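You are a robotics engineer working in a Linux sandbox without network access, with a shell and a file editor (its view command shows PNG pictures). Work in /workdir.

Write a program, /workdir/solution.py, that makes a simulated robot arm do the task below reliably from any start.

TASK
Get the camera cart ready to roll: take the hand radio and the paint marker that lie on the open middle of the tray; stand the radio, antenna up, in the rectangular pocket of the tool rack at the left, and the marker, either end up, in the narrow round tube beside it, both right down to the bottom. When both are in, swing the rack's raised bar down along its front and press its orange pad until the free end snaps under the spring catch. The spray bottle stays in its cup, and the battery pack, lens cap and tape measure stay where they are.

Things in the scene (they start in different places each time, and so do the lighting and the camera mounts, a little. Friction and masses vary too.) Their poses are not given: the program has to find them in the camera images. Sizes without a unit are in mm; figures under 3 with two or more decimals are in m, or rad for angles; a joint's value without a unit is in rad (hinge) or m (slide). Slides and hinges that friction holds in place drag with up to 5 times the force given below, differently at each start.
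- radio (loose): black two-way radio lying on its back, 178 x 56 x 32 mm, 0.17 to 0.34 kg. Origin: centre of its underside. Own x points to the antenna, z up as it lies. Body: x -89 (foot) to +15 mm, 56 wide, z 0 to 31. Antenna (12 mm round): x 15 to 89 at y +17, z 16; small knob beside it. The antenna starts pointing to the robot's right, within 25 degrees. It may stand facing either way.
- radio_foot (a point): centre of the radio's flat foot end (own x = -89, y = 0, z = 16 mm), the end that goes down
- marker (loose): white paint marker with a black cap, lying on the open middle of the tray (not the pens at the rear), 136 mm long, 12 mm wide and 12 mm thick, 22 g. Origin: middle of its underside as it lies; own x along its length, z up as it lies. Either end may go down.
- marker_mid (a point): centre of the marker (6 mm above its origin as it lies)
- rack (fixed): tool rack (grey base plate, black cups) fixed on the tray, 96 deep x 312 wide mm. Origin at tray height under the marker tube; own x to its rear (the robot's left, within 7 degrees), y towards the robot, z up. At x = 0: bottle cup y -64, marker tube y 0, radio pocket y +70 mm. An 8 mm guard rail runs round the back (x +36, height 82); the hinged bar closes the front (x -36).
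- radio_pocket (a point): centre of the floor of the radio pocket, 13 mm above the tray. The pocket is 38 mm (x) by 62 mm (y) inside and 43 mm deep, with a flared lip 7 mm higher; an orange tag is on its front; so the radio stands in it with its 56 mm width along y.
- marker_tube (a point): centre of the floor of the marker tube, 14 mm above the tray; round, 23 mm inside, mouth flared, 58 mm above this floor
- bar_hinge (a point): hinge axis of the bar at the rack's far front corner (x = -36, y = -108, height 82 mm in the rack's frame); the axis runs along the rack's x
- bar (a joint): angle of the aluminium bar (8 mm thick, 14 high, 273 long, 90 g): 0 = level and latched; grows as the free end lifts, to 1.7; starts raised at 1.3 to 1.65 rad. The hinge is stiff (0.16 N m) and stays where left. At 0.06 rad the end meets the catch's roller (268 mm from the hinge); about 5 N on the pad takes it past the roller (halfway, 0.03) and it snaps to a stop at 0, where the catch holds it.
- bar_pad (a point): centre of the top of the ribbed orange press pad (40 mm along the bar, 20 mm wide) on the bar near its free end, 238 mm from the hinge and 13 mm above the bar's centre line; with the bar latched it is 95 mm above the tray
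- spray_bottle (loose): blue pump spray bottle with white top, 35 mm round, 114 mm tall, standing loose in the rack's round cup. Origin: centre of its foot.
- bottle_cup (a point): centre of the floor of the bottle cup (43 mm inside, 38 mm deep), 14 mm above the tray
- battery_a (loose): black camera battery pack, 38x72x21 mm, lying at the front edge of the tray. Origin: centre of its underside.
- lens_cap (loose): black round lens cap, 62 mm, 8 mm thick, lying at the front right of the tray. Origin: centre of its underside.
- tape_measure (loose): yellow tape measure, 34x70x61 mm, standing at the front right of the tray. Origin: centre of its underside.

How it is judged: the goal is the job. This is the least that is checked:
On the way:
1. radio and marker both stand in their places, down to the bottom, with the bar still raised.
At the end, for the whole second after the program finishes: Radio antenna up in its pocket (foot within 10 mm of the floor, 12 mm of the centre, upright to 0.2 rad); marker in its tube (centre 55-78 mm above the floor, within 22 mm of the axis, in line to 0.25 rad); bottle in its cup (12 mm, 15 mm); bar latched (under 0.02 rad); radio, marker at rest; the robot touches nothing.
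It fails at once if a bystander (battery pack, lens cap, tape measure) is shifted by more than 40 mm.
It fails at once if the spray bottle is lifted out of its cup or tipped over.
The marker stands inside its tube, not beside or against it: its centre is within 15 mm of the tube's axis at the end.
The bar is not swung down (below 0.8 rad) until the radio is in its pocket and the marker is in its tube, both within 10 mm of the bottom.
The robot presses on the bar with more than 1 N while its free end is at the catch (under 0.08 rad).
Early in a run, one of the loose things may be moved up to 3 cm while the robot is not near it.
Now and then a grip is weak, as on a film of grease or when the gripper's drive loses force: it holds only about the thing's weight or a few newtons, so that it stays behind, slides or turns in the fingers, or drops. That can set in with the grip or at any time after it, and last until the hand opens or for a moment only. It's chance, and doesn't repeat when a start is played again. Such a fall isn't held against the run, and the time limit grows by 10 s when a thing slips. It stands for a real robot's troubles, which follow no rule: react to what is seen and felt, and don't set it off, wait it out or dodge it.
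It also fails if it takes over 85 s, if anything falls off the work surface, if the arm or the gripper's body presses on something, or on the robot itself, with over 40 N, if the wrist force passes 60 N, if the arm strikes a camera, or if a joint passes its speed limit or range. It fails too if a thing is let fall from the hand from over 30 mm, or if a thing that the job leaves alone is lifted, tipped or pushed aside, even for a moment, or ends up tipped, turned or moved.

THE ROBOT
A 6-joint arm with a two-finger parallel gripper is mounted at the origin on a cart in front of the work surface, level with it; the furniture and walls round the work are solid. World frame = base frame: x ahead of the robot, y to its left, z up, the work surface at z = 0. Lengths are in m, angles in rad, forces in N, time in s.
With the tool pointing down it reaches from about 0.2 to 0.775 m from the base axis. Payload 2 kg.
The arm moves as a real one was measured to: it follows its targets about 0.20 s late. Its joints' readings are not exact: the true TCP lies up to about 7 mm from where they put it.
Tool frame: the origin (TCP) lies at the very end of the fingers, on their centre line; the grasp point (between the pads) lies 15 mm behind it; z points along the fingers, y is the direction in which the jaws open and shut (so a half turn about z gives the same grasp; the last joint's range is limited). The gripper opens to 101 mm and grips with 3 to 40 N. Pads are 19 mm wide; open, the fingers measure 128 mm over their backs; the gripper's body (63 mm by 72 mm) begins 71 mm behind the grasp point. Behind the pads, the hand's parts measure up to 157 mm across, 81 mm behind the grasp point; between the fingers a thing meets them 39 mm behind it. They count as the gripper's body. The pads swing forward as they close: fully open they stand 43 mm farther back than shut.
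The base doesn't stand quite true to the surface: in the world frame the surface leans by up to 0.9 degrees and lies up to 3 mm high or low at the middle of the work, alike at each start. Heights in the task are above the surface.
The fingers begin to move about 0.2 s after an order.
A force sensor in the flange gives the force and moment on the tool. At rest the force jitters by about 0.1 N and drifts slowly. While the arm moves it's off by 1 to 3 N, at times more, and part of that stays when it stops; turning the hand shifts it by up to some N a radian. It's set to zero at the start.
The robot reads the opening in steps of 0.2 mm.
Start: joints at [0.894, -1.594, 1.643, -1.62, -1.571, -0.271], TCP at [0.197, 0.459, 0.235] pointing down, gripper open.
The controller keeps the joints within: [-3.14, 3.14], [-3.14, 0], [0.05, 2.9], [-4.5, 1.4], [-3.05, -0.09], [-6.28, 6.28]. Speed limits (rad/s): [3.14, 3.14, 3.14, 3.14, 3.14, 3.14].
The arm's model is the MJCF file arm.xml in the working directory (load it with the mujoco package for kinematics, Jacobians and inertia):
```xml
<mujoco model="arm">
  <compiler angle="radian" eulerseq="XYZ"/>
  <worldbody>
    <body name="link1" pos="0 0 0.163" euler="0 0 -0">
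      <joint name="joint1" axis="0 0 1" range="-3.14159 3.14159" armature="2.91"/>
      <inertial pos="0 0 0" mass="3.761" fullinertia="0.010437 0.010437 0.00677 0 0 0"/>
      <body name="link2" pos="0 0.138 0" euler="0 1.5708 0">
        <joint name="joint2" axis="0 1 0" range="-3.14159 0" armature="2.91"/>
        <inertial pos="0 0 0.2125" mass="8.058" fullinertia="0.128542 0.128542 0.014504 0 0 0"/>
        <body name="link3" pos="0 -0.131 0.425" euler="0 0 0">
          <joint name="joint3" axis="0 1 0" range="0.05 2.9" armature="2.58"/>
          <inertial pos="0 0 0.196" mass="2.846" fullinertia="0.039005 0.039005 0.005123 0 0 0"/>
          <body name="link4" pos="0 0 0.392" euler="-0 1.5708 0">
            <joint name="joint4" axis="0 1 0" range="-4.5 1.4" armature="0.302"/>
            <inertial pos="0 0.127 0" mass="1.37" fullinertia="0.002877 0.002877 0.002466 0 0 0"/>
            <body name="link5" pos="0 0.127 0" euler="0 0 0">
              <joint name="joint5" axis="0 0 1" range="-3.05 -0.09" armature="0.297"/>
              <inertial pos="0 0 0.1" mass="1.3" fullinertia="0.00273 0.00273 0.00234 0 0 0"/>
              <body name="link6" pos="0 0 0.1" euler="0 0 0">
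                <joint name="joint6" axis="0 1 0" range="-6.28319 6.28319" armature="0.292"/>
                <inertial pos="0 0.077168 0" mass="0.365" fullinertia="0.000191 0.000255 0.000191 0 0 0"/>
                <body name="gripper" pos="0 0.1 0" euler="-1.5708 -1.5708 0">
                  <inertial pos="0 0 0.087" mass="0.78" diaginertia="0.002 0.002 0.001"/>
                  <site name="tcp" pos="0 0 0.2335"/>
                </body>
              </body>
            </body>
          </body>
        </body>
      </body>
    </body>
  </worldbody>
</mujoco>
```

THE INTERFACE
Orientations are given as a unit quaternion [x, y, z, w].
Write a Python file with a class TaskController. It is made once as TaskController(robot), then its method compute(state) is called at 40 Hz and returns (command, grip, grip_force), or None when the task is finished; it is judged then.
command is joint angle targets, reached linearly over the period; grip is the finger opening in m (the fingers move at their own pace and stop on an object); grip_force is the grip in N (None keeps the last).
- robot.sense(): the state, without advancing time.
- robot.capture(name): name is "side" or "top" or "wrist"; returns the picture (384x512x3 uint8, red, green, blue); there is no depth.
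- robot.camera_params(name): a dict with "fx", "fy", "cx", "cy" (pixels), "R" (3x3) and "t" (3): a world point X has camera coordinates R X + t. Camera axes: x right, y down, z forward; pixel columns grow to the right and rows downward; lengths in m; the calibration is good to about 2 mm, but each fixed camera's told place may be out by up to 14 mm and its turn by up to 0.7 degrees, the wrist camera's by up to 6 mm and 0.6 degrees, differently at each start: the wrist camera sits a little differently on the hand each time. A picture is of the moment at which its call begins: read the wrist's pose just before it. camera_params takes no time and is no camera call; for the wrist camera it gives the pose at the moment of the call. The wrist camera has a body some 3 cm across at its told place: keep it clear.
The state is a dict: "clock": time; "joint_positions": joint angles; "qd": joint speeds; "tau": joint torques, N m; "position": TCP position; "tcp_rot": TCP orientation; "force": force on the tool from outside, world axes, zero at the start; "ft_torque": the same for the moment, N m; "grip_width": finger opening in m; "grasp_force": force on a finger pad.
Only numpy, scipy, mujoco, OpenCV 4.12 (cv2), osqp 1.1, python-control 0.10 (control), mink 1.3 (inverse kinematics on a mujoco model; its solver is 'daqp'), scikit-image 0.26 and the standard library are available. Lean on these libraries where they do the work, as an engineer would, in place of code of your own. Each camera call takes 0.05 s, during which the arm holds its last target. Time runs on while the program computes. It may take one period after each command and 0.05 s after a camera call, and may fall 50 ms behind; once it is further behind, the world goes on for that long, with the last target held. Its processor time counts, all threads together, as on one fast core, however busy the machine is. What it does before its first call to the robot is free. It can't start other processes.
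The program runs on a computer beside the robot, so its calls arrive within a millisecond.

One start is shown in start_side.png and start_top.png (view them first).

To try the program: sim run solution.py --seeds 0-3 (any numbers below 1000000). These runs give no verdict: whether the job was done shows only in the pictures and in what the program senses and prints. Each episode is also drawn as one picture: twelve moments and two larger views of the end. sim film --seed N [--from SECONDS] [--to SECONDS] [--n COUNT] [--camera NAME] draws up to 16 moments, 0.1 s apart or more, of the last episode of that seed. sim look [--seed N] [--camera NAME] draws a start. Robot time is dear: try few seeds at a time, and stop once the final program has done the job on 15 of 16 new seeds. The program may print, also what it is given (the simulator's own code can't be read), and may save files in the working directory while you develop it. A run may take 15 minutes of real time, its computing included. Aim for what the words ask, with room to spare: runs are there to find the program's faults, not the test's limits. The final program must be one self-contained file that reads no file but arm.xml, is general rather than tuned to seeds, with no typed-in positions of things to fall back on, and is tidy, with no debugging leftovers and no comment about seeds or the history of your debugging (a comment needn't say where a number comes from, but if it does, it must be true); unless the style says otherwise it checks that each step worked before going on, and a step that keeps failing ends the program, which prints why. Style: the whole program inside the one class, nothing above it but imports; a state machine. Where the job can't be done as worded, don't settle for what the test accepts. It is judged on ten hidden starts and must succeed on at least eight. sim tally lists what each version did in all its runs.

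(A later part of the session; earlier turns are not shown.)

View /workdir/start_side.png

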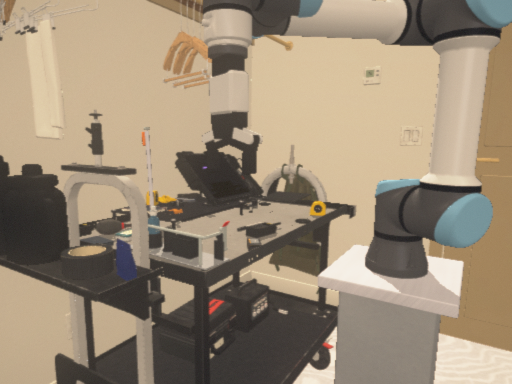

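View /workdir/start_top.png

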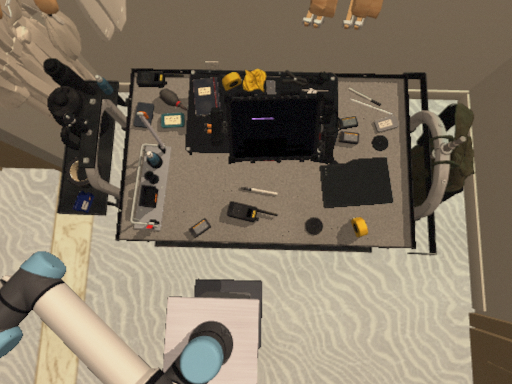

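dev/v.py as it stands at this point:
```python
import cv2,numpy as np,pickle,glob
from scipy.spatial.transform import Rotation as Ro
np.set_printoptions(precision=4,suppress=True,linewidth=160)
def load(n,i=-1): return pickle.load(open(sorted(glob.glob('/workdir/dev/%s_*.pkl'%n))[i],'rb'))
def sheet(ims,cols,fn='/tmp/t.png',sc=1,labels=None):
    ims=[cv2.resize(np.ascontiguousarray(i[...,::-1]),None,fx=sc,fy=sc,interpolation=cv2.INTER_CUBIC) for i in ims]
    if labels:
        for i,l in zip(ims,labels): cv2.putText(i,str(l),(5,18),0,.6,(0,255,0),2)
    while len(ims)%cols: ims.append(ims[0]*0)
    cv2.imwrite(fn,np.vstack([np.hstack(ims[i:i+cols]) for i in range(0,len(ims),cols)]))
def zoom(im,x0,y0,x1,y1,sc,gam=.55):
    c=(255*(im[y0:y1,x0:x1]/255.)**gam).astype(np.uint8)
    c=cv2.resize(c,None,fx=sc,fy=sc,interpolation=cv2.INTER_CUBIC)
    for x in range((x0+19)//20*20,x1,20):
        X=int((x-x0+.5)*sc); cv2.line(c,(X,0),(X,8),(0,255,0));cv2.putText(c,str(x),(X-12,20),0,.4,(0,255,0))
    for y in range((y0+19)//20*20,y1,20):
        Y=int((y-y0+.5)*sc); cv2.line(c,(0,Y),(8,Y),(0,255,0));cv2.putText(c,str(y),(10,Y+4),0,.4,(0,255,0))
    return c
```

```bash
cd /workdir; cat > solution.py <<'E'
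import itertools
from collections import Counter
from types import SimpleNamespace

import cv2
import mink
import mujoco
import numpy as np
from scipy.ndimage import convolve1d
from scipy.optimize import least_squares
from scipy.spatial.transform import Rotation


class TaskController:
    """Stands the radio and the marker in the tool rack, then latches the rack's bar.

    A lying thing is gripped with the hand leaning 45 degrees along it, so half a turn of
    the last joint stands it upright. Poses come from fitting the outlines of convex
    models to edges in the wrist camera's pictures. Each state is a generator that yields
    once per control period and returns the name of the next state.

    Poses are 4x4 matrices in metres; model dimensions are written in millimetres.
    """

    DT = 0.025
    LEAD = 0.12                 # share of the arm's lag that is fed forward, s
    JOINT_SPEED = 2.2           # rad/s
    GRIP_FORCE = 40.0
    BUMP_FORCE = 25.0           # a free move is broken off at this force
    TRIES = 4                   # failures of one state, for one thing, that end the program
    LEAN = np.pi / 4
    PAD_HALF = 0.0095
    OPEN = 0.101
    # How far the fingertips stand behind the TCP at a given opening.
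    OPENINGS = (0, 0.012, 0.025, 0.040, 0.056, 0.070, 0.080, 0.090, 0.096, 0.101)
    SETBACKS = (0, 0.0004, 0.002, 0.0052, 0.0108, 0.0167, 0.023, 0.031, 0.0375, 0.0445)
    # The part of the work surface that is searched and that the hand may use.
    AREA_X = (0.33, 0.62)
    AREA_Y = (-0.38, 0.30)
    MIDDLE = (0.48, -0.10)
    BAR_LEAN = np.radians(55)
    BAR_MAX = 1.7
    PAD_RADIUS = 0.238
    PAD_HEIGHT = 0.013

    class Trouble(Exception):
        """A step did not work; `resume` names the state that deals with it."""

        def __init__(self, reason, resume):
            super().__init__(reason)
            self.resume = resume

    def __init__(self, robot):
        self.config = mink.Configuration(mujoco.MjModel.from_xml_path("arm.xml"))
        self.tcp_task = mink.FrameTask("tcp", "site", position_cost=1.0, orientation_cost=0.5)
        self.joint_range = self.config.model.jnt_range
        self.build_models()
        self.robot = robot
        self.state = None
        self.q = None
        self.grip = self.OPEN
        self.grip_force = self.GRIP_FORCE
        self.mount = np.eye(4)      # correction of the wrist camera's told pose
        self.rack = None
        self.todo = [self.radio, self.marker]
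        self.item = self.radio
        self.held = None            # pose of the gripped thing in the tool frame
        self.bar_angle = self.BAR_MAX
        self.machine = self.run()

    def compute(self, state):
        self.state = state
        if self.q is None:
            self.q = np.array(state["joint_positions"])
        try:
            next(self.machine)
        except StopIteration:
            return None
        return self.q, self.grip, self.grip_force

    def run(self):
        failures = Counter()
        name = "survey"
        while name != "done":
            try:
                name = yield from getattr(self, "state_" + name)()
            except self.Trouble as trouble:
                print(f"{self.state['clock']:.1f} s, {name}: {trouble}")
                failures[name, self.item.name] += 1
                if trouble.resume is None or failures[name, self.item.name] >= self.TRIES:
                    print(f"Stopped in step '{name}': {trouble}")
                    return
                name = trouble.resume
        print("Done: radio and marker are in the rack and the bar is latched.")

    # ------------------------------------------------------------------ states

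    def state_survey(self):
        """Finds the rack, and calibrates the wrist camera on the fingertips."""
        top = self.look("top")
        tabs = [self.on_plane(top, uv, 0.107) for uv in self.blobs(top, -7, 5, 5)]
        tabs = [p for p in tabs if self.AREA_X[0] - 0.05 < p[0] < self.MIDDLE[0] and 0 < p[1] < 0.35]
        if not tabs:
            raise self.Trouble("the rack's red catch is not in the top picture", "survey")
        tab = min(tabs, key=lambda p: p[0])
        self.grip = 0.05
        stand = self.hand_pose((tab[0] + 0.12, tab[1] - 0.13, 0.14), np.pi / 2, self.LEAN)
        via = self.hand_pose((tab[0] - 0.04, tab[1] - 0.02, 0.22), np.pi / 2, self.LEAN / 2)
        yield from self.move([via, stand] if self.tool()[0, 3] < via[0, 3] else [stand], 0.45)
        view = self.look()
        hand = self.finger_shape(view.width)
        self.mount = self.fit(view, hand, np.linalg.inv(view.mount_free), (3, 3, 3), (6, 6, 6),
                              reaches=(14, 8, 4, 2), of_camera=True).pose
        view = self.look()
        guess = self.guess_rack(view)
        found = self.fit(view, self.rack_shape, guess, (20, 20, 5), (10, 10, 100), reaches=(10, 5, 3, 2))
        if found.support < 0.6:
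            raise self.Trouble("the rack does not match its model", "survey")
        self.rack = found.pose
        return "find"

    def state_find(self):
        """Looks over the tray for the thing in turn."""
        item = self.item
        self.grip = self.OPEN
        for y in sorted((-0.17, 0.0, -0.28), key=lambda y: abs(y + 0.05 - item.last_y)):
            yield from self.move([self.hand_pose((self.MIDDLE[0] - 0.02, y, 0.21), np.pi / 2, 0.5)], 0.45)
            found = self.search(self.look(), item)
            if found:
                item.pose = found.pose
                item.last_y = found.pose[1, 3]
                return "approach"
        raise self.Trouble(f"the {item.name} is not to be seen on the tray", "find")

    def state_approach(self):
        """Brings the open hand over the thing and measures it again from close by."""
        item = self.item
        grasp = self.choose_grasp(item)
        if grasp is None:
            return "rearrange"
        self.grip = item.width + 2 * item.gap
        goal = item.pose @ grasp
        yield from self.move([self.shift((0, 0, 0.02)) @ goal @ self.shift((0, 0, -0.05))], 0.35)
        item.pose = self.measure_again(item)
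        item.grasp = grasp
        return "grip"

    def state_grip(self):
        item = self.item
        goal = item.pose @ item.grasp
        yield from self.move([self.shift((0, 0, 0.012)) @ goal @ self.shift((0, 0, -0.01))], 0.2, settle=False)
        blocked = yield from self.feel(goal, 0.04, 6.0)
        if blocked and np.linalg.norm(self.tool()[:3, 3] - goal[:3, 3]) > 0.005:
            item.gap = max(item.gap - 0.003, 0.004)
            yield from self.back_off()
            raise self.Trouble(f"the fingers met something beside the {item.name}", "find")
        if blocked:
            yield from self.move([self.shift((0, 0, 0.0015)) @ self.tool()], 0.05)
        yield from self.close_on(item)
        self.held = np.linalg.inv(self.tool()) @ item.pose
        self.held[1, 3] -= (self.held @ item.centre)[1]
        found = self.fit_in_hand(self.look(), self.held, (2, 2, 40))
        if found.support > 0.5:
            self.held = found.pose
        return "lift"

    def state_lift(self):
        yield from self.move([self.shift((0, 0, 0.025)) @ self.target()], 0.15, settle=False)
        yield from self.wait(0.15)
        self.check_hold(self.look())
        return "turn"

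    def state_turn(self):
        """Stands the thing upright over the open middle of the tray."""
        item = self.item
        upright = self.seat_pose(item, self.held)
        upright[:3, 3] += np.r_[self.MIDDLE[0], self.MIDDLE[1], 0.03] - (upright @ item.foot)[:3]
        goal = upright @ np.linalg.inv(self.held)
        raised = self.target()
        raised[2, 3] = max(raised[2, 3], goal[2, 3] - 0.035)
        yield from self.move([raised, goal], 0.25, settle=False)
        yield from self.wait(0.25)
        self.check_hold(self.look())
        return "hover"

    def state_hover(self):
        """Carries the thing over its place and measures both from there."""
        item = self.item
        goal = self.over_seat(item.depth + 0.014)
        raised = self.target()
        raised[:2, 3] += 0.4 * (goal[:2, 3] - raised[:2, 3])
        raised[2, 3] = goal[2, 3]
        yield from self.move([raised, goal], 0.25)
        view = self.look()
        self.measure_rack(view, [(item.shape, view.tool @ self.held)])
        self.check_hold(view, at_rack=True)
        return "insert"

    def state_insert(self):
        item = self.item
        yield from self.move([self.over_seat(item.depth + 0.008)], 0.05)
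        blocked = yield from self.feel(self.over_seat(0.006), 0.035, 7.0, give=True)
        if not blocked:
            blocked = yield from self.feel(self.shift((0, 0, -0.012)) @ self.target(), 0.012, 4.0, give=True)
        height = (np.linalg.inv(self.rack) @ self.tool() @ self.held @ item.foot)[2] - item.floor[2]
        if height > 0.007:
            yield from self.move([self.shift((0, 0, item.depth + 0.014 - height)) @ self.target()], 0.08)
            raise self.Trouble(f"the {item.name} caught {height * 1000:.0f} mm above the floor", "hover")
        return "release"

    def state_release(self):
        yield from self.let_go()
        yield from self.back_off()
        return "verify"

    def state_verify(self):
        """Checks that everything put away so far stands at the bottom of its place."""
        view = self.look()
        for item in (self.radio, self.marker):
            if item is self.item or item not in self.todo:
                if not self.is_seated(view, item):
                    self.todo = [i for i in (self.radio, self.marker) if i is item or i in self.todo]
                    self.item = item
                    raise self.Trouble(f"the {item.name} is not standing in its place", "find")
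        self.todo.remove(self.item)
        if not self.todo:
            return "swing"
        self.item = self.todo[0]
        yield from self.move([self.rack @ self.shift((-0.06, 0, 0.02)) @ np.linalg.inv(self.rack) @ self.target()],
                             0.35, settle=False)
        return "find"

    def state_swing(self):
        """Pushes the bar down by its pad with the shut fingers, to just above the catch."""
        self.grip = 0.0
        start = self.bar_angle + 0.04
        aside = self.rack @ self.shift((-0.06, 0, 0)) @ np.linalg.inv(self.rack)
        yield from self.move([aside @ self.target(), aside @ self.on_pad(start)], 0.35, settle=False)
        yield from self.move([self.on_pad(start)], 0.15)
        yield from self.move([self.on_pad(a) for a in np.linspace(start, 0.11, 24)], 0.15)
        return "press"

    def state_press(self):
        pressed = yield from self.feel(self.on_pad(0.0, sink=0.006), 0.015, 16.0)
        height = (np.linalg.inv(self.on_pad(0.0)) @ self.tool())[:3, 3]
        yield from self.move([self.shift((0, 0, 0.02)) @ self.target()], 0.1, settle=False)
        yield from self.back_off()
        self.bar_angle = self.measure_bar(self.look())
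        if self.bar_angle > 0.02:
            self.bar_angle = min(self.bar_angle + 0.1, self.BAR_MAX)
            raise self.Trouble("the bar is not latched", "swing")
        return "done"

    # ------------------------------------------------------------------ handling

    def choose_grasp(self, item):
        """The tool's pose in the thing's frame for a leaning grasp, or None if there is no room."""
        for side in (1, -1):
            grasp = self.leaning_grasp(item, side)
            goal = item.pose @ grasp
            if goal[2, 2] < -0.5 and self.has_room(goal, item.width + 2 * item.gap):
                return grasp
        return None

    def leaning_grasp(self, item, side):
        """The fingers point at the foot, coming from the thing's top (side 1) or its back (-1)."""
        tips = self.shift(item.foot[:3] + (item.reach, 0, side * item.tip_height))
        hand = self.hand_pose((0, 0, 0), np.pi, self.LEAN)
        if side < 0:
            hand = self.turn((np.pi, 0, 0)) @ hand
        return tips @ hand @ self.shift((0, 0, self.setback(item.width)))

    def has_room(self, goal, opening):
        """Whether the hand at this pose is within reach and clear of the rack and the furniture."""
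        back = self.setback(opening)
        hand = np.vstack([self.box((-14, 14), (-500 * opening - 30, 500 * opening + 30), (-1000 * back - 45, -90)),
                          self.box((-40, 95), (-40, 40), (-160, -330))])
        points = self.apply(goal, hand)
        behind = points[:, 0] > self.AREA_X[1] + 0.7 * np.maximum(points[:, 2] - 0.09, 0)
        in_rack = self.apply(np.linalg.inv(self.rack), points)[:, 0] > -0.06
        return not behind.any() and not in_rack.any() and goal[1, 2] > -0.3 and goal[0, 2] > -0.45

    def seat_pose(self, item, held):
        """The thing's pose at the bottom of its place, turned so that the hand leans out over the tray."""
        facing = np.sign(np.linalg.inv(held)[2, 2])
        upright = self.turn((0, 0, 0 if facing < 0 else np.pi)) @ self.turn((0, -np.pi / 2, 0))
        return self.rack @ self.shift(item.floor) @ upright @ self.shift(-item.foot[:3])

    def over_seat(self, height):
        rise = self.shift(self.rack[:3, 2] * height)
        return rise @ self.seat_pose(self.item, self.held) @ np.linalg.inv(self.held)

    def on_pad(self, angle, sink=0.0):
        """The tool pose at which the shut fingers' lower edge rests on the bar's pad."""
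        along = self.PAD_RADIUS - 0.010 * np.sin(2 * min(angle, np.pi / 2)) / 2
        edge = self.bar_pose(angle) @ (0, along, self.PAD_HEIGHT + 0.013 * np.sin(angle) - sink, 1)
        return (self.rack @ self.hand_pose(edge[:3], 0, self.BAR_LEAN, np.pi)
                @ self.shift((-self.PAD_HALF, 0, 0)))

    def bar_pose(self, angle):
        return self.shift((-0.036, -0.108, 0.082)) @ self.turn((angle, 0, 0))

    def close_on(self, item):
        self.grip, self.grip_force = item.width - 0.010, self.GRIP_FORCE
        yield from self.wait(0.25)
        yield from self.fingers_still()
        if abs(self.state["grip_width"] - item.width) > 0.004:
            yield from self.let_go()
            yield from self.back_off()
            raise self.Trouble(f"the fingers missed the {item.name}", "find")

    def let_go(self):
        self.held = None
        self.grip = self.item.width + 0.016
        yield from self.wait(0.25)
        yield from self.fingers_still()

    def fingers_still(self):
        widths = []
        while len(widths) < 5 or (np.ptp(widths[-4:]) > 0.0003 and len(widths) < 60):
            widths.append(self.state["grip_width"])
            yield

    def back_off(self):
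        yield from self.move([self.target() @ self.shift((0, 0, -0.06))], 0.2)

    def check_hold(self, view, at_rack=False):
        """Updates the thing's pose in the hand; a clear change means that the grip is weak."""
        item = self.item
        scenery = [(self.rack_shape, self.rack)] if at_rack else []
        found = self.fit_in_hand(view, self.held, (3, 3, 60), scenery)
        moved = np.linalg.norm((found.pose - self.held) @ item.foot)
        if found.support < 0.45 or moved > 0.006:
            raise self.Trouble(f"the {item.name} has slipped in the fingers", None)
        self.held = found.pose

    # ------------------------------------------------------------------ motion

    def wait(self, seconds):
        for _ in range(round(seconds / self.DT)):
            yield

    def move(self, poses, speed, settle=True):
        """Moves through the poses on straight lines, with rounded corners."""
        knots, times = [self.q], [0.0]
        last = self.target()
        for pose in poses:
            for step in self.between(last, pose):
                q = self.solve(step, knots[-1])
                span = max(np.linalg.norm(step[:3, 3] - last[:3, 3]) / speed,
                           np.abs(q - knots[-1]).max() / self.JOINT_SPEED, 1e-4)
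                knots.append(q)
                times.append(times[-1] + span)
                last = step
        ramp = np.hanning(2 * int(4 + 16 * min(speed, times[-1] / 2, 0.35)) + 1)
        margin = len(ramp) // 2 * self.DT
        clock = np.arange(-margin, times[-1] + margin + self.DT, self.DT)
        path = np.column_stack([np.interp(clock, times, joint) for joint in np.transpose(knots)])
        path = convolve1d(path, ramp / ramp.sum(), axis=0, mode="nearest")
        zero = np.array(self.state["force"])
        for self.q in path + self.LEAD * np.gradient(path, self.DT, axis=0):
            yield
            self.watch(zero)
        self.q = knots[-1]
        if settle:
            yield from self.settle()

    def settle(self):
        for _ in range(24):
            yield
            if np.abs(self.state["joint_positions"] - self.q).max() < 0.001:
                return

    def watch(self, zero):
        if self.held is not None and self.state["grip_width"] < self.item.width - 0.005:
            raise self.Trouble(f"the {self.item.name} has dropped", None)
        if np.linalg.norm(self.state["force"] - zero) > self.BUMP_FORCE:
            self.q = np.array(self.state["joint_positions"])
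            raise self.Trouble("the hand bumped into something", None)

    def feel(self, goal, speed, limit, give=False):
        """Moves slowly to the goal and returns True if a force against the motion stops it first.

        With `give` the hand yields to forces across the motion.
        """
        start = self.target()
        way = goal[:3, 3] - start[:3, 3]
        length = np.linalg.norm(way)
        way /= length
        zero = np.array(self.state["force"])
        pose, drift = goal.copy(), np.zeros(3)
        for tick in range(1, int(length / speed / self.DT) + 9):
            pose[:3, 3] = start[:3, 3] + way * min(tick * speed * self.DT, length) + drift
            self.q = self.solve(pose, self.q)
            yield
            force = self.state["force"] - zero
            if -force @ way > limit or np.linalg.norm(force) > 2.5 * limit:
                self.q = np.array(self.state["joint_positions"])
                return True
            self.watch(zero)
            across = force - (force @ way) * way
            excess = np.linalg.norm(across) - 2.0
            if give and excess > 0:
                drift += across / np.linalg.norm(across) * min(0.001 * excess, 0.008) * self.DT
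        return False

    def between(self, start, goal):
        """Poses from start to goal; the roll about the fingers never unwinds past its seam."""
        rolls = [self.roll_of(start), self.roll_of(goal)]
        count = int(max(np.linalg.norm(goal[:3, 3] - start[:3, 3]) / 0.02, abs(rolls[1] - rolls[0]) / 0.3,
                        np.linalg.norm(goal[:3, 2] - start[:3, 2]) / 0.1)) + 1
        for share in np.linspace(0, 1, count + 1)[1:]:
            blend = start + share * (goal - start)
            yield (self.shift(blend[:3, 3]) @ self.pointing(blend[:3, 2])
                   @ self.turn((0, 0, np.interp(share, (0, 1), rolls))))

    def pointing(self, direction):
        """The unrolled hand frame for a finger direction: jaws as near the world's x as can be."""
        z = direction / np.linalg.norm(direction)
        x = np.cross((1.0, 0, 0), z)
        x /= np.linalg.norm(x)
        frame = np.eye(4)
        frame[:3, :3] = np.column_stack([x, np.cross(z, x), z])
        return frame

    def roll_of(self, pose):
        x, y, _ = self.pointing(pose[:3, 2])[:3, :3].T @ pose[:3, 0]
        return (np.arctan2(y, x) + np.pi / 2) % (2 * np.pi) - np.pi / 2

    def solve(self, pose, seed):
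        self.config.update(seed)
        self.tcp_task.set_target(mink.SE3.from_matrix(pose))
        for _ in range(20):
            step = mink.solve_ik(self.config, [self.tcp_task], 1.0, "daqp", damping=1e-6, limits=[])
            self.config.integrate_inplace(step, 1.0)
            if np.abs(step).max() < 0.003:
                q = self.config.q
                if np.all(q > self.joint_range[:, 0] + 0.03) and np.all(q < self.joint_range[:, 1] - 0.03):
                    return q
        raise self.Trouble("a pose is out of the arm's reach", None)

    def target(self):
        """The commanded tool pose."""
        self.config.update(self.q)
        return self.config.get_transform_frame_to_world("tcp", "site").as_matrix()

    def tool(self, state=None):
        """The measured tool pose."""
        state = state or self.state
        return self.shift(state["position"]) @ self.turn(Rotation.from_quat(state["tcp_rot"]).as_rotvec())

    def setback(self, opening):
        return float(np.interp(opening, self.OPENINGS, self.SETBACKS))

    # ------------------------------------------------------------------ perception

    def look(self, camera="wrist"):
        state = self.robot.sense()
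        params = self.robot.camera_params(camera)
        picture = self.robot.capture(camera)
        told = np.eye(4)
        told[:3, :3], told[:3, 3] = params["R"], params["t"]
        rgb = picture.astype(np.float32)
        view = SimpleNamespace(
            picture=picture, grey=cv2.transform(rgb, np.full((1, 3), 1 / 3)), warmth=rgb[..., 0] - rgb[..., 2],
            focal=np.array([params["fx"], params["fy"]]), centre=np.array([params["cx"], params["cy"]]),
            from_world=self.mount @ told if camera == "wrist" else told,
            tool=self.tool(state), width=state["grip_width"], hidden=np.zeros(picture.shape[:2], np.uint8))
        if camera == "wrist":
            view.hidden[296:] = 1
            self.paint(view, view.hidden, self.finger_shape(view.width), view.tool)
        return view

    def blobs(self, view, low, high, area):
        """Centres of the saturated patches with a hue from low to high (red is 0)."""
        hue, saturation, value = cv2.split(cv2.cvtColor(view.picture, cv2.COLOR_RGB2HSV))
        hue = (hue.astype(int) + 90) % 180 - 90
        mask = (hue >= low) & (hue <= high) & (saturation > 150) & (value > 45)
        _, _, stats, centres = cv2.connectedComponentsWithStats(mask.astype(np.uint8))
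        return [c for c, s in zip(centres[1:], stats[1:]) if s[cv2.CC_STAT_AREA] >= area]

    def guess_rack(self, view):
        """The rack's pose from the catch's red tab and the pocket's orange tag."""
        tab, tag = (part.points.mean(axis=0) for part in self.rack_shape[-2:])
        pairs = itertools.product([self.on_plane(view, uv, tab[2]) for uv in self.blobs(view, -7, 5, 60)],
                                  [self.on_plane(view, uv, tag[2]) for uv in self.blobs(view, 6, 18, 40)])
        for red, orange in pairs:
            seen, known = (red - orange)[:2], (tab - tag)[:2]
            yaw = np.angle(complex(*seen) / complex(*known))
            if abs(np.linalg.norm(seen) - np.linalg.norm(known)) < 0.015 and abs(yaw - np.pi / 2) < 0.3:
                return self.shift((red + orange) / 2) @ self.turn((0, 0, yaw)) @ self.shift(-(tab + tag) / 2)
        raise self.Trouble("the rack's tag and catch are not in the wrist picture", "survey")

    def measure_rack(self, view, scenery):
        scenery = scenery + [(i.shape, i.pose) for i in (self.radio, self.marker) if i not in self.todo]
        found = self.fit(view, self.rack_shape, self.rack, (3, 3, 3), (3, 3, 8), scenery=scenery)
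        if found.support < 0.5:
            raise self.Trouble("the rack does not match its model", None)
        self.rack = found.pose

    def measure_again(self, item):
        found = self.fit(self.look(), item.shape, item.pose, (5, 5, 2), (5, 5, 50), reaches=(10, 5, 3, 2))
        if found.support < 0.6:
            raise self.Trouble(f"the {item.name} is not where it was", "find")
        return found.pose

    def fit_in_hand(self, view, held, spread, scenery=()):
        """Fits the gripped thing, which can slide and turn only in the plane of the pads."""
        pads = self.shift((0, 0, -self.setback(view.width) - self.item.pivot))
        found = self.fit(view, self.item.shape, view.tool @ held, (spread[0], 1, spread[1]), (8, spread[2], 8),
                         about=view.tool @ pads, scenery=scenery)
        found.pose = np.linalg.inv(view.tool) @ found.pose
        return found

    def is_seated(self, view, item):
        seat = self.seat_pose(item, np.linalg.inv(item.grasp))
        mouth = self.rack @ self.shift(item.floor + (0, 0, item.depth / 2))
        leans = [(0, 0)] + [(item.slack * np.cos(a), item.slack * np.sin(a)) for a in np.arange(8) * np.pi / 4]
        for lean in leans:
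            guess = mouth @ self.turn((*lean, 0)) @ np.linalg.inv(mouth) @ seat
            found = self.fit(view, item.shape, guess, (2, 2, 4), (50, 50, 20), about=mouth,
                             scenery=[(self.rack_shape, self.rack)], reaches=(6, 3, 2))
            if found.support > 0.45 and np.linalg.norm((found.pose - seat) @ item.foot) < 0.009:
                item.pose = found.pose
                return True
        return False

    def measure_bar(self, view):
        """The angle at which the bar's orange pad is seen; the largest there is if it is not."""
        angles = np.arange(-0.02, self.BAR_MAX, 0.002)
        track = np.array([self.bar_pose(a) @ (0, self.PAD_RADIUS, self.PAD_HEIGHT - 0.002, 1) for a in angles])
        track = self.project(view, self.rack, track[:, :3])
        best = (10.0, self.BAR_MAX)
        for uv in self.blobs(view, 6, 18, 250):
            gaps = np.linalg.norm(track - uv, axis=1)
            best = min(best, (gaps.min(), angles[gaps.argmin()]))
        return best[1]

    def search(self, view, item):
        """Finds a thing at rest on the tray by matching its silhouette, then fitting its outline."""
        level = np.log(cv2.pyrDown(view.grey) + 5)
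        free = view.hidden[::2, ::2] == 0
        tray = np.percentile(level[20:110, 80:180], 65)
        level[~free] = tray
        maps = {"dark": np.clip((tray - level - 0.4) / 0.7, 0, 1), "light": np.maximum(level - tray, -0.1) / 0.3}
        spots = itertools.product(np.linspace(self.AREA_X[0] + 0.05, self.AREA_X[1] - 0.05, 3),
                                  np.arange(self.AREA_Y[0] + 0.05, self.AREA_Y[1], 0.1))
        spots = [np.array([x, y, 0.0]) for x, y in spots]
        for rest in item.rests:
            matches = [self.match_silhouette(view, maps, item, self.shift(spot) @ self.turn((0, 0, yaw)) @ rest)
                       for spot in spots if self.in_picture(view, spot)
                       for yaw in np.linspace(0, 2 * np.pi, item.headings, endpoint=False)]
            for score, guess in sorted(matches, key=lambda m: -m[0])[:4]:
                if score > 0.4:
                    found = self.fit(view, item.shape, guess, (10, 10, 3), (5, 5, 150), reaches=(8, 5, 3, 2),
                                     about=self.shift((guess @ item.centre)[:3]))
                    if found.support > 0.7:
                        return found
        return None

    def in_picture(self, view, point):
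        u, v = self.project(view, np.eye(4), point[None])[0]
        return 0 < u < 512 and -20 < v < 300

    def match_silhouette(self, view, maps, item, pose, window=24, rim=2):
        """Slides the silhouette about, at half resolution; returns the best score and its pose."""
        outlines = [(p.kind, self.project(view, pose, p.points) / 2) for p in item.sketch]
        everything = np.vstack([uv for _, uv in outlines])
        low = np.floor(everything.min(axis=0)).astype(int) - rim - 1
        size = np.ceil(everything.max(axis=0)).astype(int) + rim + 2 - low
        masks = {kind: np.zeros(size[::-1], np.uint8) for kind, _ in outlines}
        for kind, uv in outlines:
            cv2.fillConvexPoly(masks[kind], cv2.convexHull(np.int32((uv - low) * 8)), 1, shift=3)
        outside = sum(masks.values()) == 0
        scores = []
        for kind, mask in masks.items():
            ring = cv2.dilate(mask, np.ones((2 * rim + 1,) * 2, np.uint8)) * outside
            kernel = np.float32(mask / mask.sum() - ring / ring.sum())
            patch = cv2.warpAffine(maps[kind], np.c_[np.eye(2), window - low], tuple(size + 2 * window),
                                   flags=cv2.INTER_NEAREST)
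            scores.append(cv2.matchTemplate(patch, kernel, cv2.TM_CCORR))
        _, score, _, place = cv2.minMaxLoc(np.min(scores, axis=0))
        centre = (pose @ item.centre)[:3]
        uv = self.project(view, np.eye(4), centre[None])[0] + 2 * (np.array(place) - window)
        return score, self.shift(self.on_plane(view, uv, centre[2]) - centre) @ pose

    def fit(self, view, shape, pose, slide, twist, about=None, reaches=(8, 4, 2), scenery=(), hidden=None):
        """Adjusts a pose until the shape's outline lies on the picture's edges.

        `slide` (mm) and `twist` (mrad) are the expected errors along and round the axes of
        the frame `about`. The result's `support` is the share of the outline that was matched.
        """
        about = pose if about is None else about
        local = np.linalg.inv(about) @ pose
        spread = np.r_[slide, twist] / 1000
        hidden = (view.hidden if hidden is None else hidden).copy()
        for other in scenery:
            self.paint(view, hidden, *other)

        def moved(x):
            return about @ self.shift(x[:3] * spread[:3]) @ self.turn(x[3:] * spread[3:]) @ local

        def misses(x):
            return np.einsum("ij,ij->i", self.project(view, moved(x), edges.points) - edges.pixels, edges.normals)

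        def residuals(x):
            miss, scale = misses(x), reach / 4
            return np.r_[x, 0.5 * edges.weights * np.sign(miss) * np.sqrt(np.log1p((miss / scale) ** 2))]

        x = np.zeros(6)
        for reach in reaches:
            edges = self.find_edges(view, shape, moved(x), reach, hidden)
            if len(edges.points) < 12:
                return SimpleNamespace(pose=pose, support=0.0)
            x = least_squares(residuals, x, method="lm", max_nfev=50, xtol=1e-3, ftol=1e-4).x
        return SimpleNamespace(pose=moved(x), support=np.sum(np.abs(misses(x)) < 1.5) / edges.sought)

    def find_edges(self, view, shape, pose, reach, hidden):
        """Looks across the shape's visible outline for steps of brightness or colour."""
        eye = np.linalg.inv(view.from_world @ pose)[:3, 3]
        parts = [p for p in shape if p.facing is None or (eye - p.points[0]) @ p.facing > 0]
        pixels = [self.project(view, pose, p.points) for p in parts]
        hulls = [cv2.convexHull(np.float32(uv), returnPoints=False)[:, 0] for uv in pixels]
        ranges = [np.linalg.norm(p.points.mean(axis=0) - eye) for p in parts]
        found, sought = [(np.zeros((0, 3)), np.zeros((0, 2)), np.zeros((0, 2)), np.zeros(0))], 0
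        for i, part in enumerate(parts):
            if part.kind == "blind":
                continue
            mask = hidden.copy()
            for j, other in enumerate(parts):
                if j != i and "colour" not in (part.kind, other.kind) and (
                        other.kind in (part.kind, "blind") or ranges[j] < ranges[i]):
                    cv2.fillConvexPoly(mask, np.int32(np.round(pixels[j][hulls[j]])), 1)
            points, normals = self.sample_outline(part.points[hulls[i]], pixels[i][hulls[i]])
            uv = self.project(view, pose, points)
            clear = ~self.across(mask, uv, normals, np.array([1.5, 3.5]), cv2.BORDER_CONSTANT).any(axis=1)
            if not clear.any():
                continue
            points, uv, normals = points[clear], uv[clear], normals[clear]
            offsets, contrast = self.best_steps(view, part.kind, uv, normals, reach)
            seen = contrast > 0.15
            sought += len(points)
            found.append((points[seen], (uv + offsets[:, None] * normals)[seen], normals[seen],
                          np.clip(contrast[seen], 0.3, 1.0)))
        points, pixels, normals, weights = (np.concatenate(column) for column in zip(*found))
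        return SimpleNamespace(points=points, pixels=pixels, normals=normals, weights=weights, sought=sought)

    @staticmethod
    def sample_outline(corners, pixels, spacing=2.0):
        """Evenly spaced model points along a convex outline, with their outward picture normals."""
        sides = np.roll(pixels, -1, axis=0) - pixels
        lengths = np.linalg.norm(sides, axis=1) + 1e-9
        starts = np.r_[0, np.cumsum(lengths)]
        places = np.linspace(0, starts[-1], int(np.clip(starts[-1] / spacing, 4, 400)) + 2)[1:-1]
        side = np.searchsorted(starts, places) - 1
        share = ((places - starts[side]) / lengths[side])[:, None]
        points = corners[side] + share * (np.roll(corners, -1, axis=0) - corners)[side]
        return points, sides[side, ::-1] * (1, -1) / lengths[side, None]

    def best_steps(self, view, kind, uv, normals, reach):
        """Offset and contrast of the clearest step of the expected sign along each normal."""
        offsets = np.arange(-reach - 2, reach + 3)
        profile = self.across(view.warmth if kind == "colour" else view.grey, uv, normals, offsets)
        slope = (profile[:, 2:] - profile[:, :-2]) * (1 if kind == "dark" else -1)
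        before, here, after = slope[:, :-2], slope[:, 1:-1], slope[:, 2:]
        floor = {"dark": profile[:, :-4], "light": profile[:, 4:], "colour": 50}[kind]
        contrast = here / (floor + 15) * ((here >= before) & (here > after))
        best = np.argmax(contrast * np.exp(-0.5 * (offsets[2:-2] / reach) ** 2), axis=1)
        rows = np.arange(len(best))
        fraction = 0.5 * (before - after)[rows, best] / np.minimum((before - 2 * here + after)[rows, best], -1e-6)
        return offsets[2:-2][best] + fraction, contrast[rows, best]

    @staticmethod
    def across(image, uv, normals, offsets, border=cv2.BORDER_REPLICATE):
        grid = np.float32(uv[:, None] + offsets[None, :, None] * normals[:, None])
        return cv2.remap(image, grid, None, cv2.INTER_LINEAR, borderMode=border, borderValue=1)

    def paint(self, view, mask, shape, pose):
        for part in shape:
            cv2.fillConvexPoly(mask, cv2.convexHull(np.int32(np.round(self.project(view, pose, part.points)))), 1)

    def project(self, view, pose, points):
        seen = self.apply(view.from_world @ pose, points)
        return seen[:, :2] / np.maximum(seen[:, 2:], 0.01) * view.focal + view.centre

    @staticmethod
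    def on_plane(view, uv, height):
        """The world point at the given height that a pixel shows."""
        camera = np.linalg.inv(view.from_world)
        ray = camera[:3, :3] @ np.r_[(uv - view.centre) / view.focal, 1]
        return camera[:3, 3] + ray * (height - camera[2, 3]) / ray[2]

    # ------------------------------------------------------------------ models

    def build_models(self):
        """Each shape is a list of convex parts: dark, light, coloured, or blind (only hiding others)."""
        part, box, rod = self.part, self.box, self.rod
        self.rack_shape = [
            part("dark", box((-21.9, 21.9), (36.3, 103.7), (11.4, 56))),
            part("dark", box((-21.9, 21.9), (36.3, 103.7), (56,)), box((-25.3, 25.3), (32.7, 107.3), (63,))),
            part("dark", rod(2, (0, 0), (11.4, 18.9), (14, 18.9))),
            part("dark", rod(2, (0, 0), (11.4, 14.3), (66, 14.3))),
            part("dark", rod(2, (0, 0), (66, 14.3), (72, 17.9))),
            part("dark", rod(2, (0, -64), (11.4, 24.3), (52, 24.3))),
            part("blind", rod(2, (0, -64), (40, 22), (128, 22))),
            part("colour", box((-44.7, -26.9), (171.4,), (100.5,)), box((-44.7, -26.9), (183.2,), (113.2,))),
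            part("colour", box((-22.3,), (54.8, 85.2), (24.4, 38))),
        ]
        rounding = np.array([d for d in itertools.product((-1, 0, 1), repeat=3) if any(d)], float)
        rounding *= 0.006 / np.linalg.norm(rounding, axis=1, keepdims=True)
        body = (box((-83, 8.4), (-21.8, 21.8), (6, 25.6))[:, None] + rounding).reshape(-1, 3)
        quarter = np.pi / 2
        self.radio = SimpleNamespace(
            name="radio", width=0.056, gap=0.009, reach=0.065, tip_height=-0.005, pivot=0.012,
            foot=np.array([-0.089, 0, 0.016, 1]), centre=np.array([-0.037, 0, 0.016, 1]),
            floor=np.array([0, 0.070, 0.013]), depth=0.050, slack=0.08, headings=24, last_y=-0.15,
            shape=[part("dark", body), part("dark", rod(0, (17, 16), (15, 6.5), (89, 4.9))),
                   part("blind", rod(0, (-14, 16), (15, 8), (28, 8))),
                   part("colour", box((1, 10), (-12.4, 12.4), (31.9,)), facing=(0, 0, 1))],
            sketch=[part("dark", box((-88, 14), (-26, 26), (3, 29))), part("dark", box((15, 89), (13, 21), (12, 20)))],
            rests=[self.shift((0, 0, height)) @ self.turn(axis) @ self.shift((0.037, 0, -0.016))
                   for height, axis in ((0.016, (0, 0, 0)), (0.052, (0, -quarter, 0)), (0.0156, (np.pi, 0, 0)),
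                                        (0.028, (quarter, 0, 0)), (0.028, (-quarter, 0, 0)))])
        self.marker = SimpleNamespace(
            name="marker", width=0.012, gap=0.009, reach=0.076, tip_height=0.002, pivot=0.004,
            foot=np.array([-0.068, 0, 0.006, 1]), centre=np.array([0, 0, 0.006, 1]),
            floor=np.array([0, 0, 0.014]), depth=0.058, slack=0.17, headings=48, last_y=-0.15,
            shape=[part("dark", rod(0, (0, 6), (-68, 6.1), (-29, 6.1))),
                   part("light", rod(0, (0, 6), (-29, 4.8), (68, 4.8)))],
            sketch=[part("dark", box((-68, -29), (-4, 4), (6,))), part("light", box((-27, 68), (-3, 3), (6,)))],
            rests=[np.eye(4)])

    def finger_shape(self, opening):
        half, tip = 500 * opening, -1000 * self.setback(opening)
        shape = []
        for side in (-1, 1):
            shape.append(self.part("dark", self.box((-9.3, 9.3), (side * half, side * (half + 12.8)), (tip, tip - 30))))
            shape.append(self.part("blind", self.box((-14, 14), (side * (half + 1), side * (half + 31)), (tip - 26, tip - 45)),
                                   self.box((-14, 14), (side * 3, side * 32), (-100,))))
        return shape

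    @staticmethod
    def part(kind, *points, facing=None):
        return SimpleNamespace(kind=kind, points=np.vstack(points), facing=facing)

    @staticmethod
    def box(xs, ys, zs):
        return np.array(list(itertools.product(xs, ys, zs))) / 1000

    @staticmethod
    def rod(axis, centre, *rings):
        """Points on circles round a line along a coordinate axis; a ring is (place, radius)."""
        angles = np.linspace(0, 2 * np.pi, 24, endpoint=False)
        circle = np.column_stack([np.cos(angles), np.sin(angles)])
        return np.vstack([np.insert(centre + radius * circle, axis, place, axis=1) for place, radius in rings]) / 1000

    # ------------------------------------------------------------------ geometry

    @staticmethod
    def shift(offset):
        pose = np.eye(4)
        pose[:3, 3] = offset
        return pose

    @staticmethod
    def turn(rotation_vector):
        pose = np.eye(4)
        pose[:3, :3] = cv2.Rodrigues(np.array(rotation_vector, float))[0]
        return pose

    @staticmethod
    def apply(pose, points):
        return points @ pose[:3, :3].T + pose[:3, 3]

    def hand_pose(self, position, heading, lean, roll=0.0):
        """The fingers point down, leaning towards the heading; at no roll the camera is on top."""
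        return (self.shift(position) @ self.turn((0, 0, heading)) @ self.turn((0, -lean, 0))
                @ self.turn((np.pi, 0, 0)) @ self.turn((0, 0, roll)))
E
python - <<'E'
s=open('/workdir/solution.py').read()
s=s.replace('''        view = self.look()
        hand = self.finger_shape(view.width)
        self.mount = self.fit(view, hand, np.linalg.inv(view.mount_free), (3, 3, 3), (6, 6, 6),
                              reaches=(14, 8, 4, 2), of_camera=True).pose
        view = self.look()
''','''        view = self.look()
        self.calibrate(view)
        view = self.look()
''')
s=s.replace('''    def blobs(self''','''    def calibrate(self, view):
        """Corrects the wrist camera's pose so that the fingertips appear where they are."""
        camera = np.linalg.inv(view.from_world)
        hidden = np.zeros_like(view.hidden)
        hidden[296:] = 1
        found = self.fit(view, self.finger_shape(view.width), view.tool, (4, 4, 4), (6, 6, 6), about=camera,
                         reaches=(14, 8, 4, 2), hidden=hidden)
        if found.support < 0.6:
            raise self.Trouble("the fingertips do not match their model", "survey")
        self.mount = view.from_world @ found.pose @ np.linalg.inv(view.tool) @ camera @ self.mount

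    def blobs(self''')
open('/workdir/solution.py','w').write(s)
E
cat > dev/wrap.txt <<'E'

import pickle as _pk, time as _t
_Base=TaskController
class TaskController(_Base):
    def __init__(s,r):
        super().__init__(r); s.L=[]; s.V=[]; s.F=[]; s.nm=''; s.T=[]
        for n in dir(_Base):
            if n.startswith('state_'): setattr(s,n,s._w(n,getattr(s,n)))
    def _w(s,n,f):
        def g():
            s.nm=n[6:]; s.T.append('%s %.1f'%(s.nm,s.state['clock'])); return (yield from f())
        return g
    def look(s,camera='wrist'):
        v=super().look(camera); v.i=len(s.V); s.V.append(dict(vars(v),grey=None,warmth=None,nm=s.nm,t=s.state['clock'],held=s.held,rack=s.rack,item=s.item.name)); return v
    def fit(s,view,shape,pose,*a,**k):
        f=super().fit(view,shape,pose,*a,**k); s.F.append((view.i,[vars(p) for p in shape],pose,f.pose,f.support)); return f
    def compute(s,st):
        try: r=super().compute(st)
        except Exception:
            import traceback; print(traceback.format_exc()); r=None
        s.L.append((st,s.q.copy(),s.grip,s.nm))
        if r is None or st['clock']>getattr(s,'TMAX',104):
            print(', '.join(s.T)); fn='/workdir/dev/r_%d.pkl'%(_t.time()*1000); print(fn); _pk.dump((s.L,s.V,s.F,s.mount),open(fn,'wb')); return None
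        return r
E
cat > dev/show.py <<'E'
from v import *
import sys
def rl(a): 
    return pickle.load(open(glob.glob('/workdir/dev/r_*%s.pkl'%a)[0],'rb')) if len(a)>3 else load('r',int(a))
def draw(V,F,sel=None,verbose=True,cols=4,sc=1):
    ims=[];lab=[]
    for i,v in enumerate(V):
        if sel is not None and i not in sel: continue
        im=cv2.resize((255*(v['picture']/255.)**.7).astype(np.uint8),None,fx=sc,fy=sc);fs=[f for f in F if f[0]==i]
        for f in fs:
            d=np.linalg.inv(f[2])@f[3]
            if verbose: print(i,v['nm'],v['item'],len(f[1]),'sup %.2f'%f[4],'pos',f[3][:3,3],'d',(d[:3,3]*1000).round(1),np.degrees(Ro.from_matrix(d[:3,:3]).as_rotvec()).round(1))
        best={}
        for f in fs:
            if f[4]>=best.get(len(f[1]),[0]*5)[4]: best[len(f[1])]=f
        for f in best.values():
            M=v['from_world']@f[3]
            for p in f[1]:
                if p['kind']=='blind':continue
                Y=p['points']@M[:3,:3].T+M[:3,3];u=Y[:,:2]/Y[:,2:]*v['focal']+v['centre']
                cv2.polylines(im,[cv2.convexHull(np.int32(((u+.5)*sc-.5)*8))],True,(0,255,0),1,cv2.LINE_AA,3)
        ims.append(im);lab.append('%d %s %.1f'%(i,v['nm'],v['t']))
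    sheet(ims,cols,labels=lab)
if __name__=='__main__':
    L,V,F,m=rl(sys.argv[1]);print(m[:3,3],Ro.from_matrix(m[:3,:3]).as_rotvec())
    sel=eval(sys.argv[2]) if len(sys.argv)>2 else range(2,99)
    draw(V,F,sel,cols=4 if len(sel)>6 else 2,sc=1 if len(sel)>6 else 1.6)
E
cat > dev/go.sh <<'E'
cd /workdir; cat solution.py dev/wrap.txt $2 > dev/dbg.py; sim run dev/dbg.py --seeds $1
E
cd dev; cat > off.py <<'E'
import sys,os,time; sys.path.insert(0,'/workdir'); from v import *; os.chdir('/workdir')
from solution import TaskController as TC
log,sh=load('p1')
W={s['tag']:s for s in sh if s['cam']=='wrist'}; W['top']=sh[0]
class R:
    def sense(s): return W[s.k]['st']
    def camera_params(s,c): return W[s.k]['cp']
    def capture(s,c): return W[s.k]['im']
r=R();c=TC(r)
r.k='top';v=c.look('top');print([c.on_plane(v,u,.107) for u in c.blobs(v,-7,5,5)])
for r.k in ['w56','w40']:
    c.mount=np.eye(4);t=time.time();c.calibrate(c.look());print(c.mount[:3,3],Ro.from_matrix(c.mount[:3,:3]).as_rotvec(),time.time()-t)
v=c.look();g=c.guess_rack(v);t=time.time();f=c.fit(v,c.rack_shape,g,(20,20,5),(10,10,100),reaches=(10,5,3,2));print(g,f,time.time()-t);c.rack=f.pose
for r.k in 'gh':
  for it in(c.radio,c.marker):
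    t=time.time();f=c.search(c.look(),it);print(it.name,f,time.time()-t);it.pose=f.pose
c.q=W['k']['st']['joint_positions']
for it in (c.radio,c.marker):
    g=c.choose_grasp(it);print(it.pose@g);c.item=it;c.held=np.linalg.inv(g);print(c.over_seat(0))
for dx in (0,.03):
  c.rack[0,3]+=dx;q=W['n']['st']['joint_positions']
  for a in (0,.4,.8,1.2,1.5,1.74): q=c.solve(c.on_pad(a),q);print(a,c.on_pad(a)[:3,3],q)
E
python off.py
```

```text
[array([0.8357, 0.1512, 0.107 ]), array([ 0.7225, -0.3535,  0.107 ]), array([0.3912, 0.1962, 0.107 ])]
[0.0004 0.0043 0.0029] [-0.0015  0.0011  0.0047] 0.05870556831359863
[0.0004 0.0047 0.0022] [-0.0014  0.0014  0.0024] 0.05393481254577637
[[ 0.0701 -0.9975  0.      0.5619]
 [ 0.9975  0.0701  0.      0.2089]
 [ 0.      0.      1.     -0.    ]
 [ 0.      0.      0.      1.    ]] namespace(pose=array([[ 0.0922, -0.9955, -0.0214,  0.5637],
       [ 0.9957,  0.0922,  0.0035,  0.206 ],
       [-0.0015, -0.0217,  0.9998,  0.0025],
       [ 0.    ,  0.    ,  0.    ,  1.    ]]), support=np.float64(0.9892761394101877)) 0.08660244941711426
radio namespace(pose=array([[-0.3141,  0.9494, -0.0003,  0.5388],
       [-0.9494, -0.3141, -0.0008, -0.1374],
       [-0.0008,  0.    ,  1.    ,  0.0003],
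       [ 0.    ,  0.    ,  0.    ,  1.    ]]), support=np.float64(1.0)) 0.9136416912078857
marker namespace(pose=array([[-0.0967,  0.9953, -0.    ,  0.4528],
       [-0.9953, -0.0967, -0.0001, -0.1121],
       [-0.0001, -0.    ,  1.    , -0.0008],
       [ 0.    ,  0.    ,  0.    ,  1.    ]]), support=np.float64(1.0)) 1.400895595550537
radio namespace(pose=array([[-0.3176,  0.9482, -0.0016,  0.5383],
       [-0.9482, -0.3176, -0.0018, -0.1374],
       [-0.0022,  0.0009,  1.    ,  0.0013],
       [ 0.    ,  0.    ,  0.    ,  1.    ]]), support=np.float64(1.0)) 1.1954598426818848
marker namespace(pose=array([[-0.1012,  0.9949,  0.    ,  0.4525],
       [-0.9949, -0.1012,  0.0003, -0.1117],
       [ 0.0003, -0.    ,  1.    , -0.0008],
       [ 0.    ,  0.    ,  0.    ,  1.    ]]), support=np.float64(0.9919354838709677)) 1.6789007186889648
[[ 0.2235  0.9482  0.2257  0.5483]
 [ 0.6692 -0.3176  0.6718 -0.1074]
 [ 0.7087  0.0009 -0.7055  0.0047]
 [ 0.      0.      0.      1.    ]]
[[-0.05   -0.9955  0.0804  0.4937]
 [-0.7065  0.0922  0.7016  0.2253]
 [-0.7059 -0.0217 -0.708   0.0713]
 [ 0.      0.      0.      1.    ]]
[[ 0.0716  0.9949  0.0716  0.4517]
 [ 0.7037 -0.1012  0.7033 -0.1194]
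 [ 0.7069 -0.     -0.7073  0.0069]
 [ 0.      0.      0.      1.    ]]
[[-0.05   -0.9955  0.0804  0.5616]
 [-0.7065  0.0922  0.7016  0.2046]
 [-0.7059 -0.0217 -0.708   0.0922]
 [ 0.      0.      0.      1.    ]]
0 [0.4292 0.1879 0.1025] [-0.5398 -1.5893  2.2565 -1.7    -0.7331  0.8678]
0.4 [0.4562 0.1856 0.198 ] [-0.5111 -1.6555  2.0427 -1.448  -0.7187  0.9053]
0.8 [0.5169 0.1801 0.2741] [-0.4586 -1.5621  1.763  -1.3163 -0.6943  0.9769]
1.2 [0.6002 0.1724 0.321 ] [-0.4049 -1.3801  1.4544 -1.2497 -0.6722  1.0543]
1.5 [0.6704 0.1659 0.3333] [-0.3707 -1.2101  1.2125 -1.2184 -0.6596  1.1059]
1.74 [0.7267 0.1607 0.3263] [-0.3482 -1.0622  1.0217 -1.203  -0.6521  1.1406]
0 [0.4592 0.1879 0.1025] [-0.5026 -1.5157  2.1914 -1.7451 -0.7146  0.9166]
0.4 [0.4862 0.1856 0.198 ] [-0.478  -1.5822  1.9817 -1.4943 -0.703   0.95  ]
0.8 [0.5469 0.1801 0.2741] [-0.4324 -1.4923  1.6966 -1.3485 -0.6831  1.0142]
1.2 [0.6302 0.1724 0.321 ] [-0.385  -1.3097  1.3724 -1.2616 -0.6647  1.0842]
1.5 [0.7004 0.1659 0.3333] [-0.3544 -1.1343  1.1096 -1.2113 -0.6541  1.1311]
1.74 [0.7567 0.1607 0.3263] [-0.3341 -0.9774  0.893  -1.1768 -0.6477  1.1629]
```

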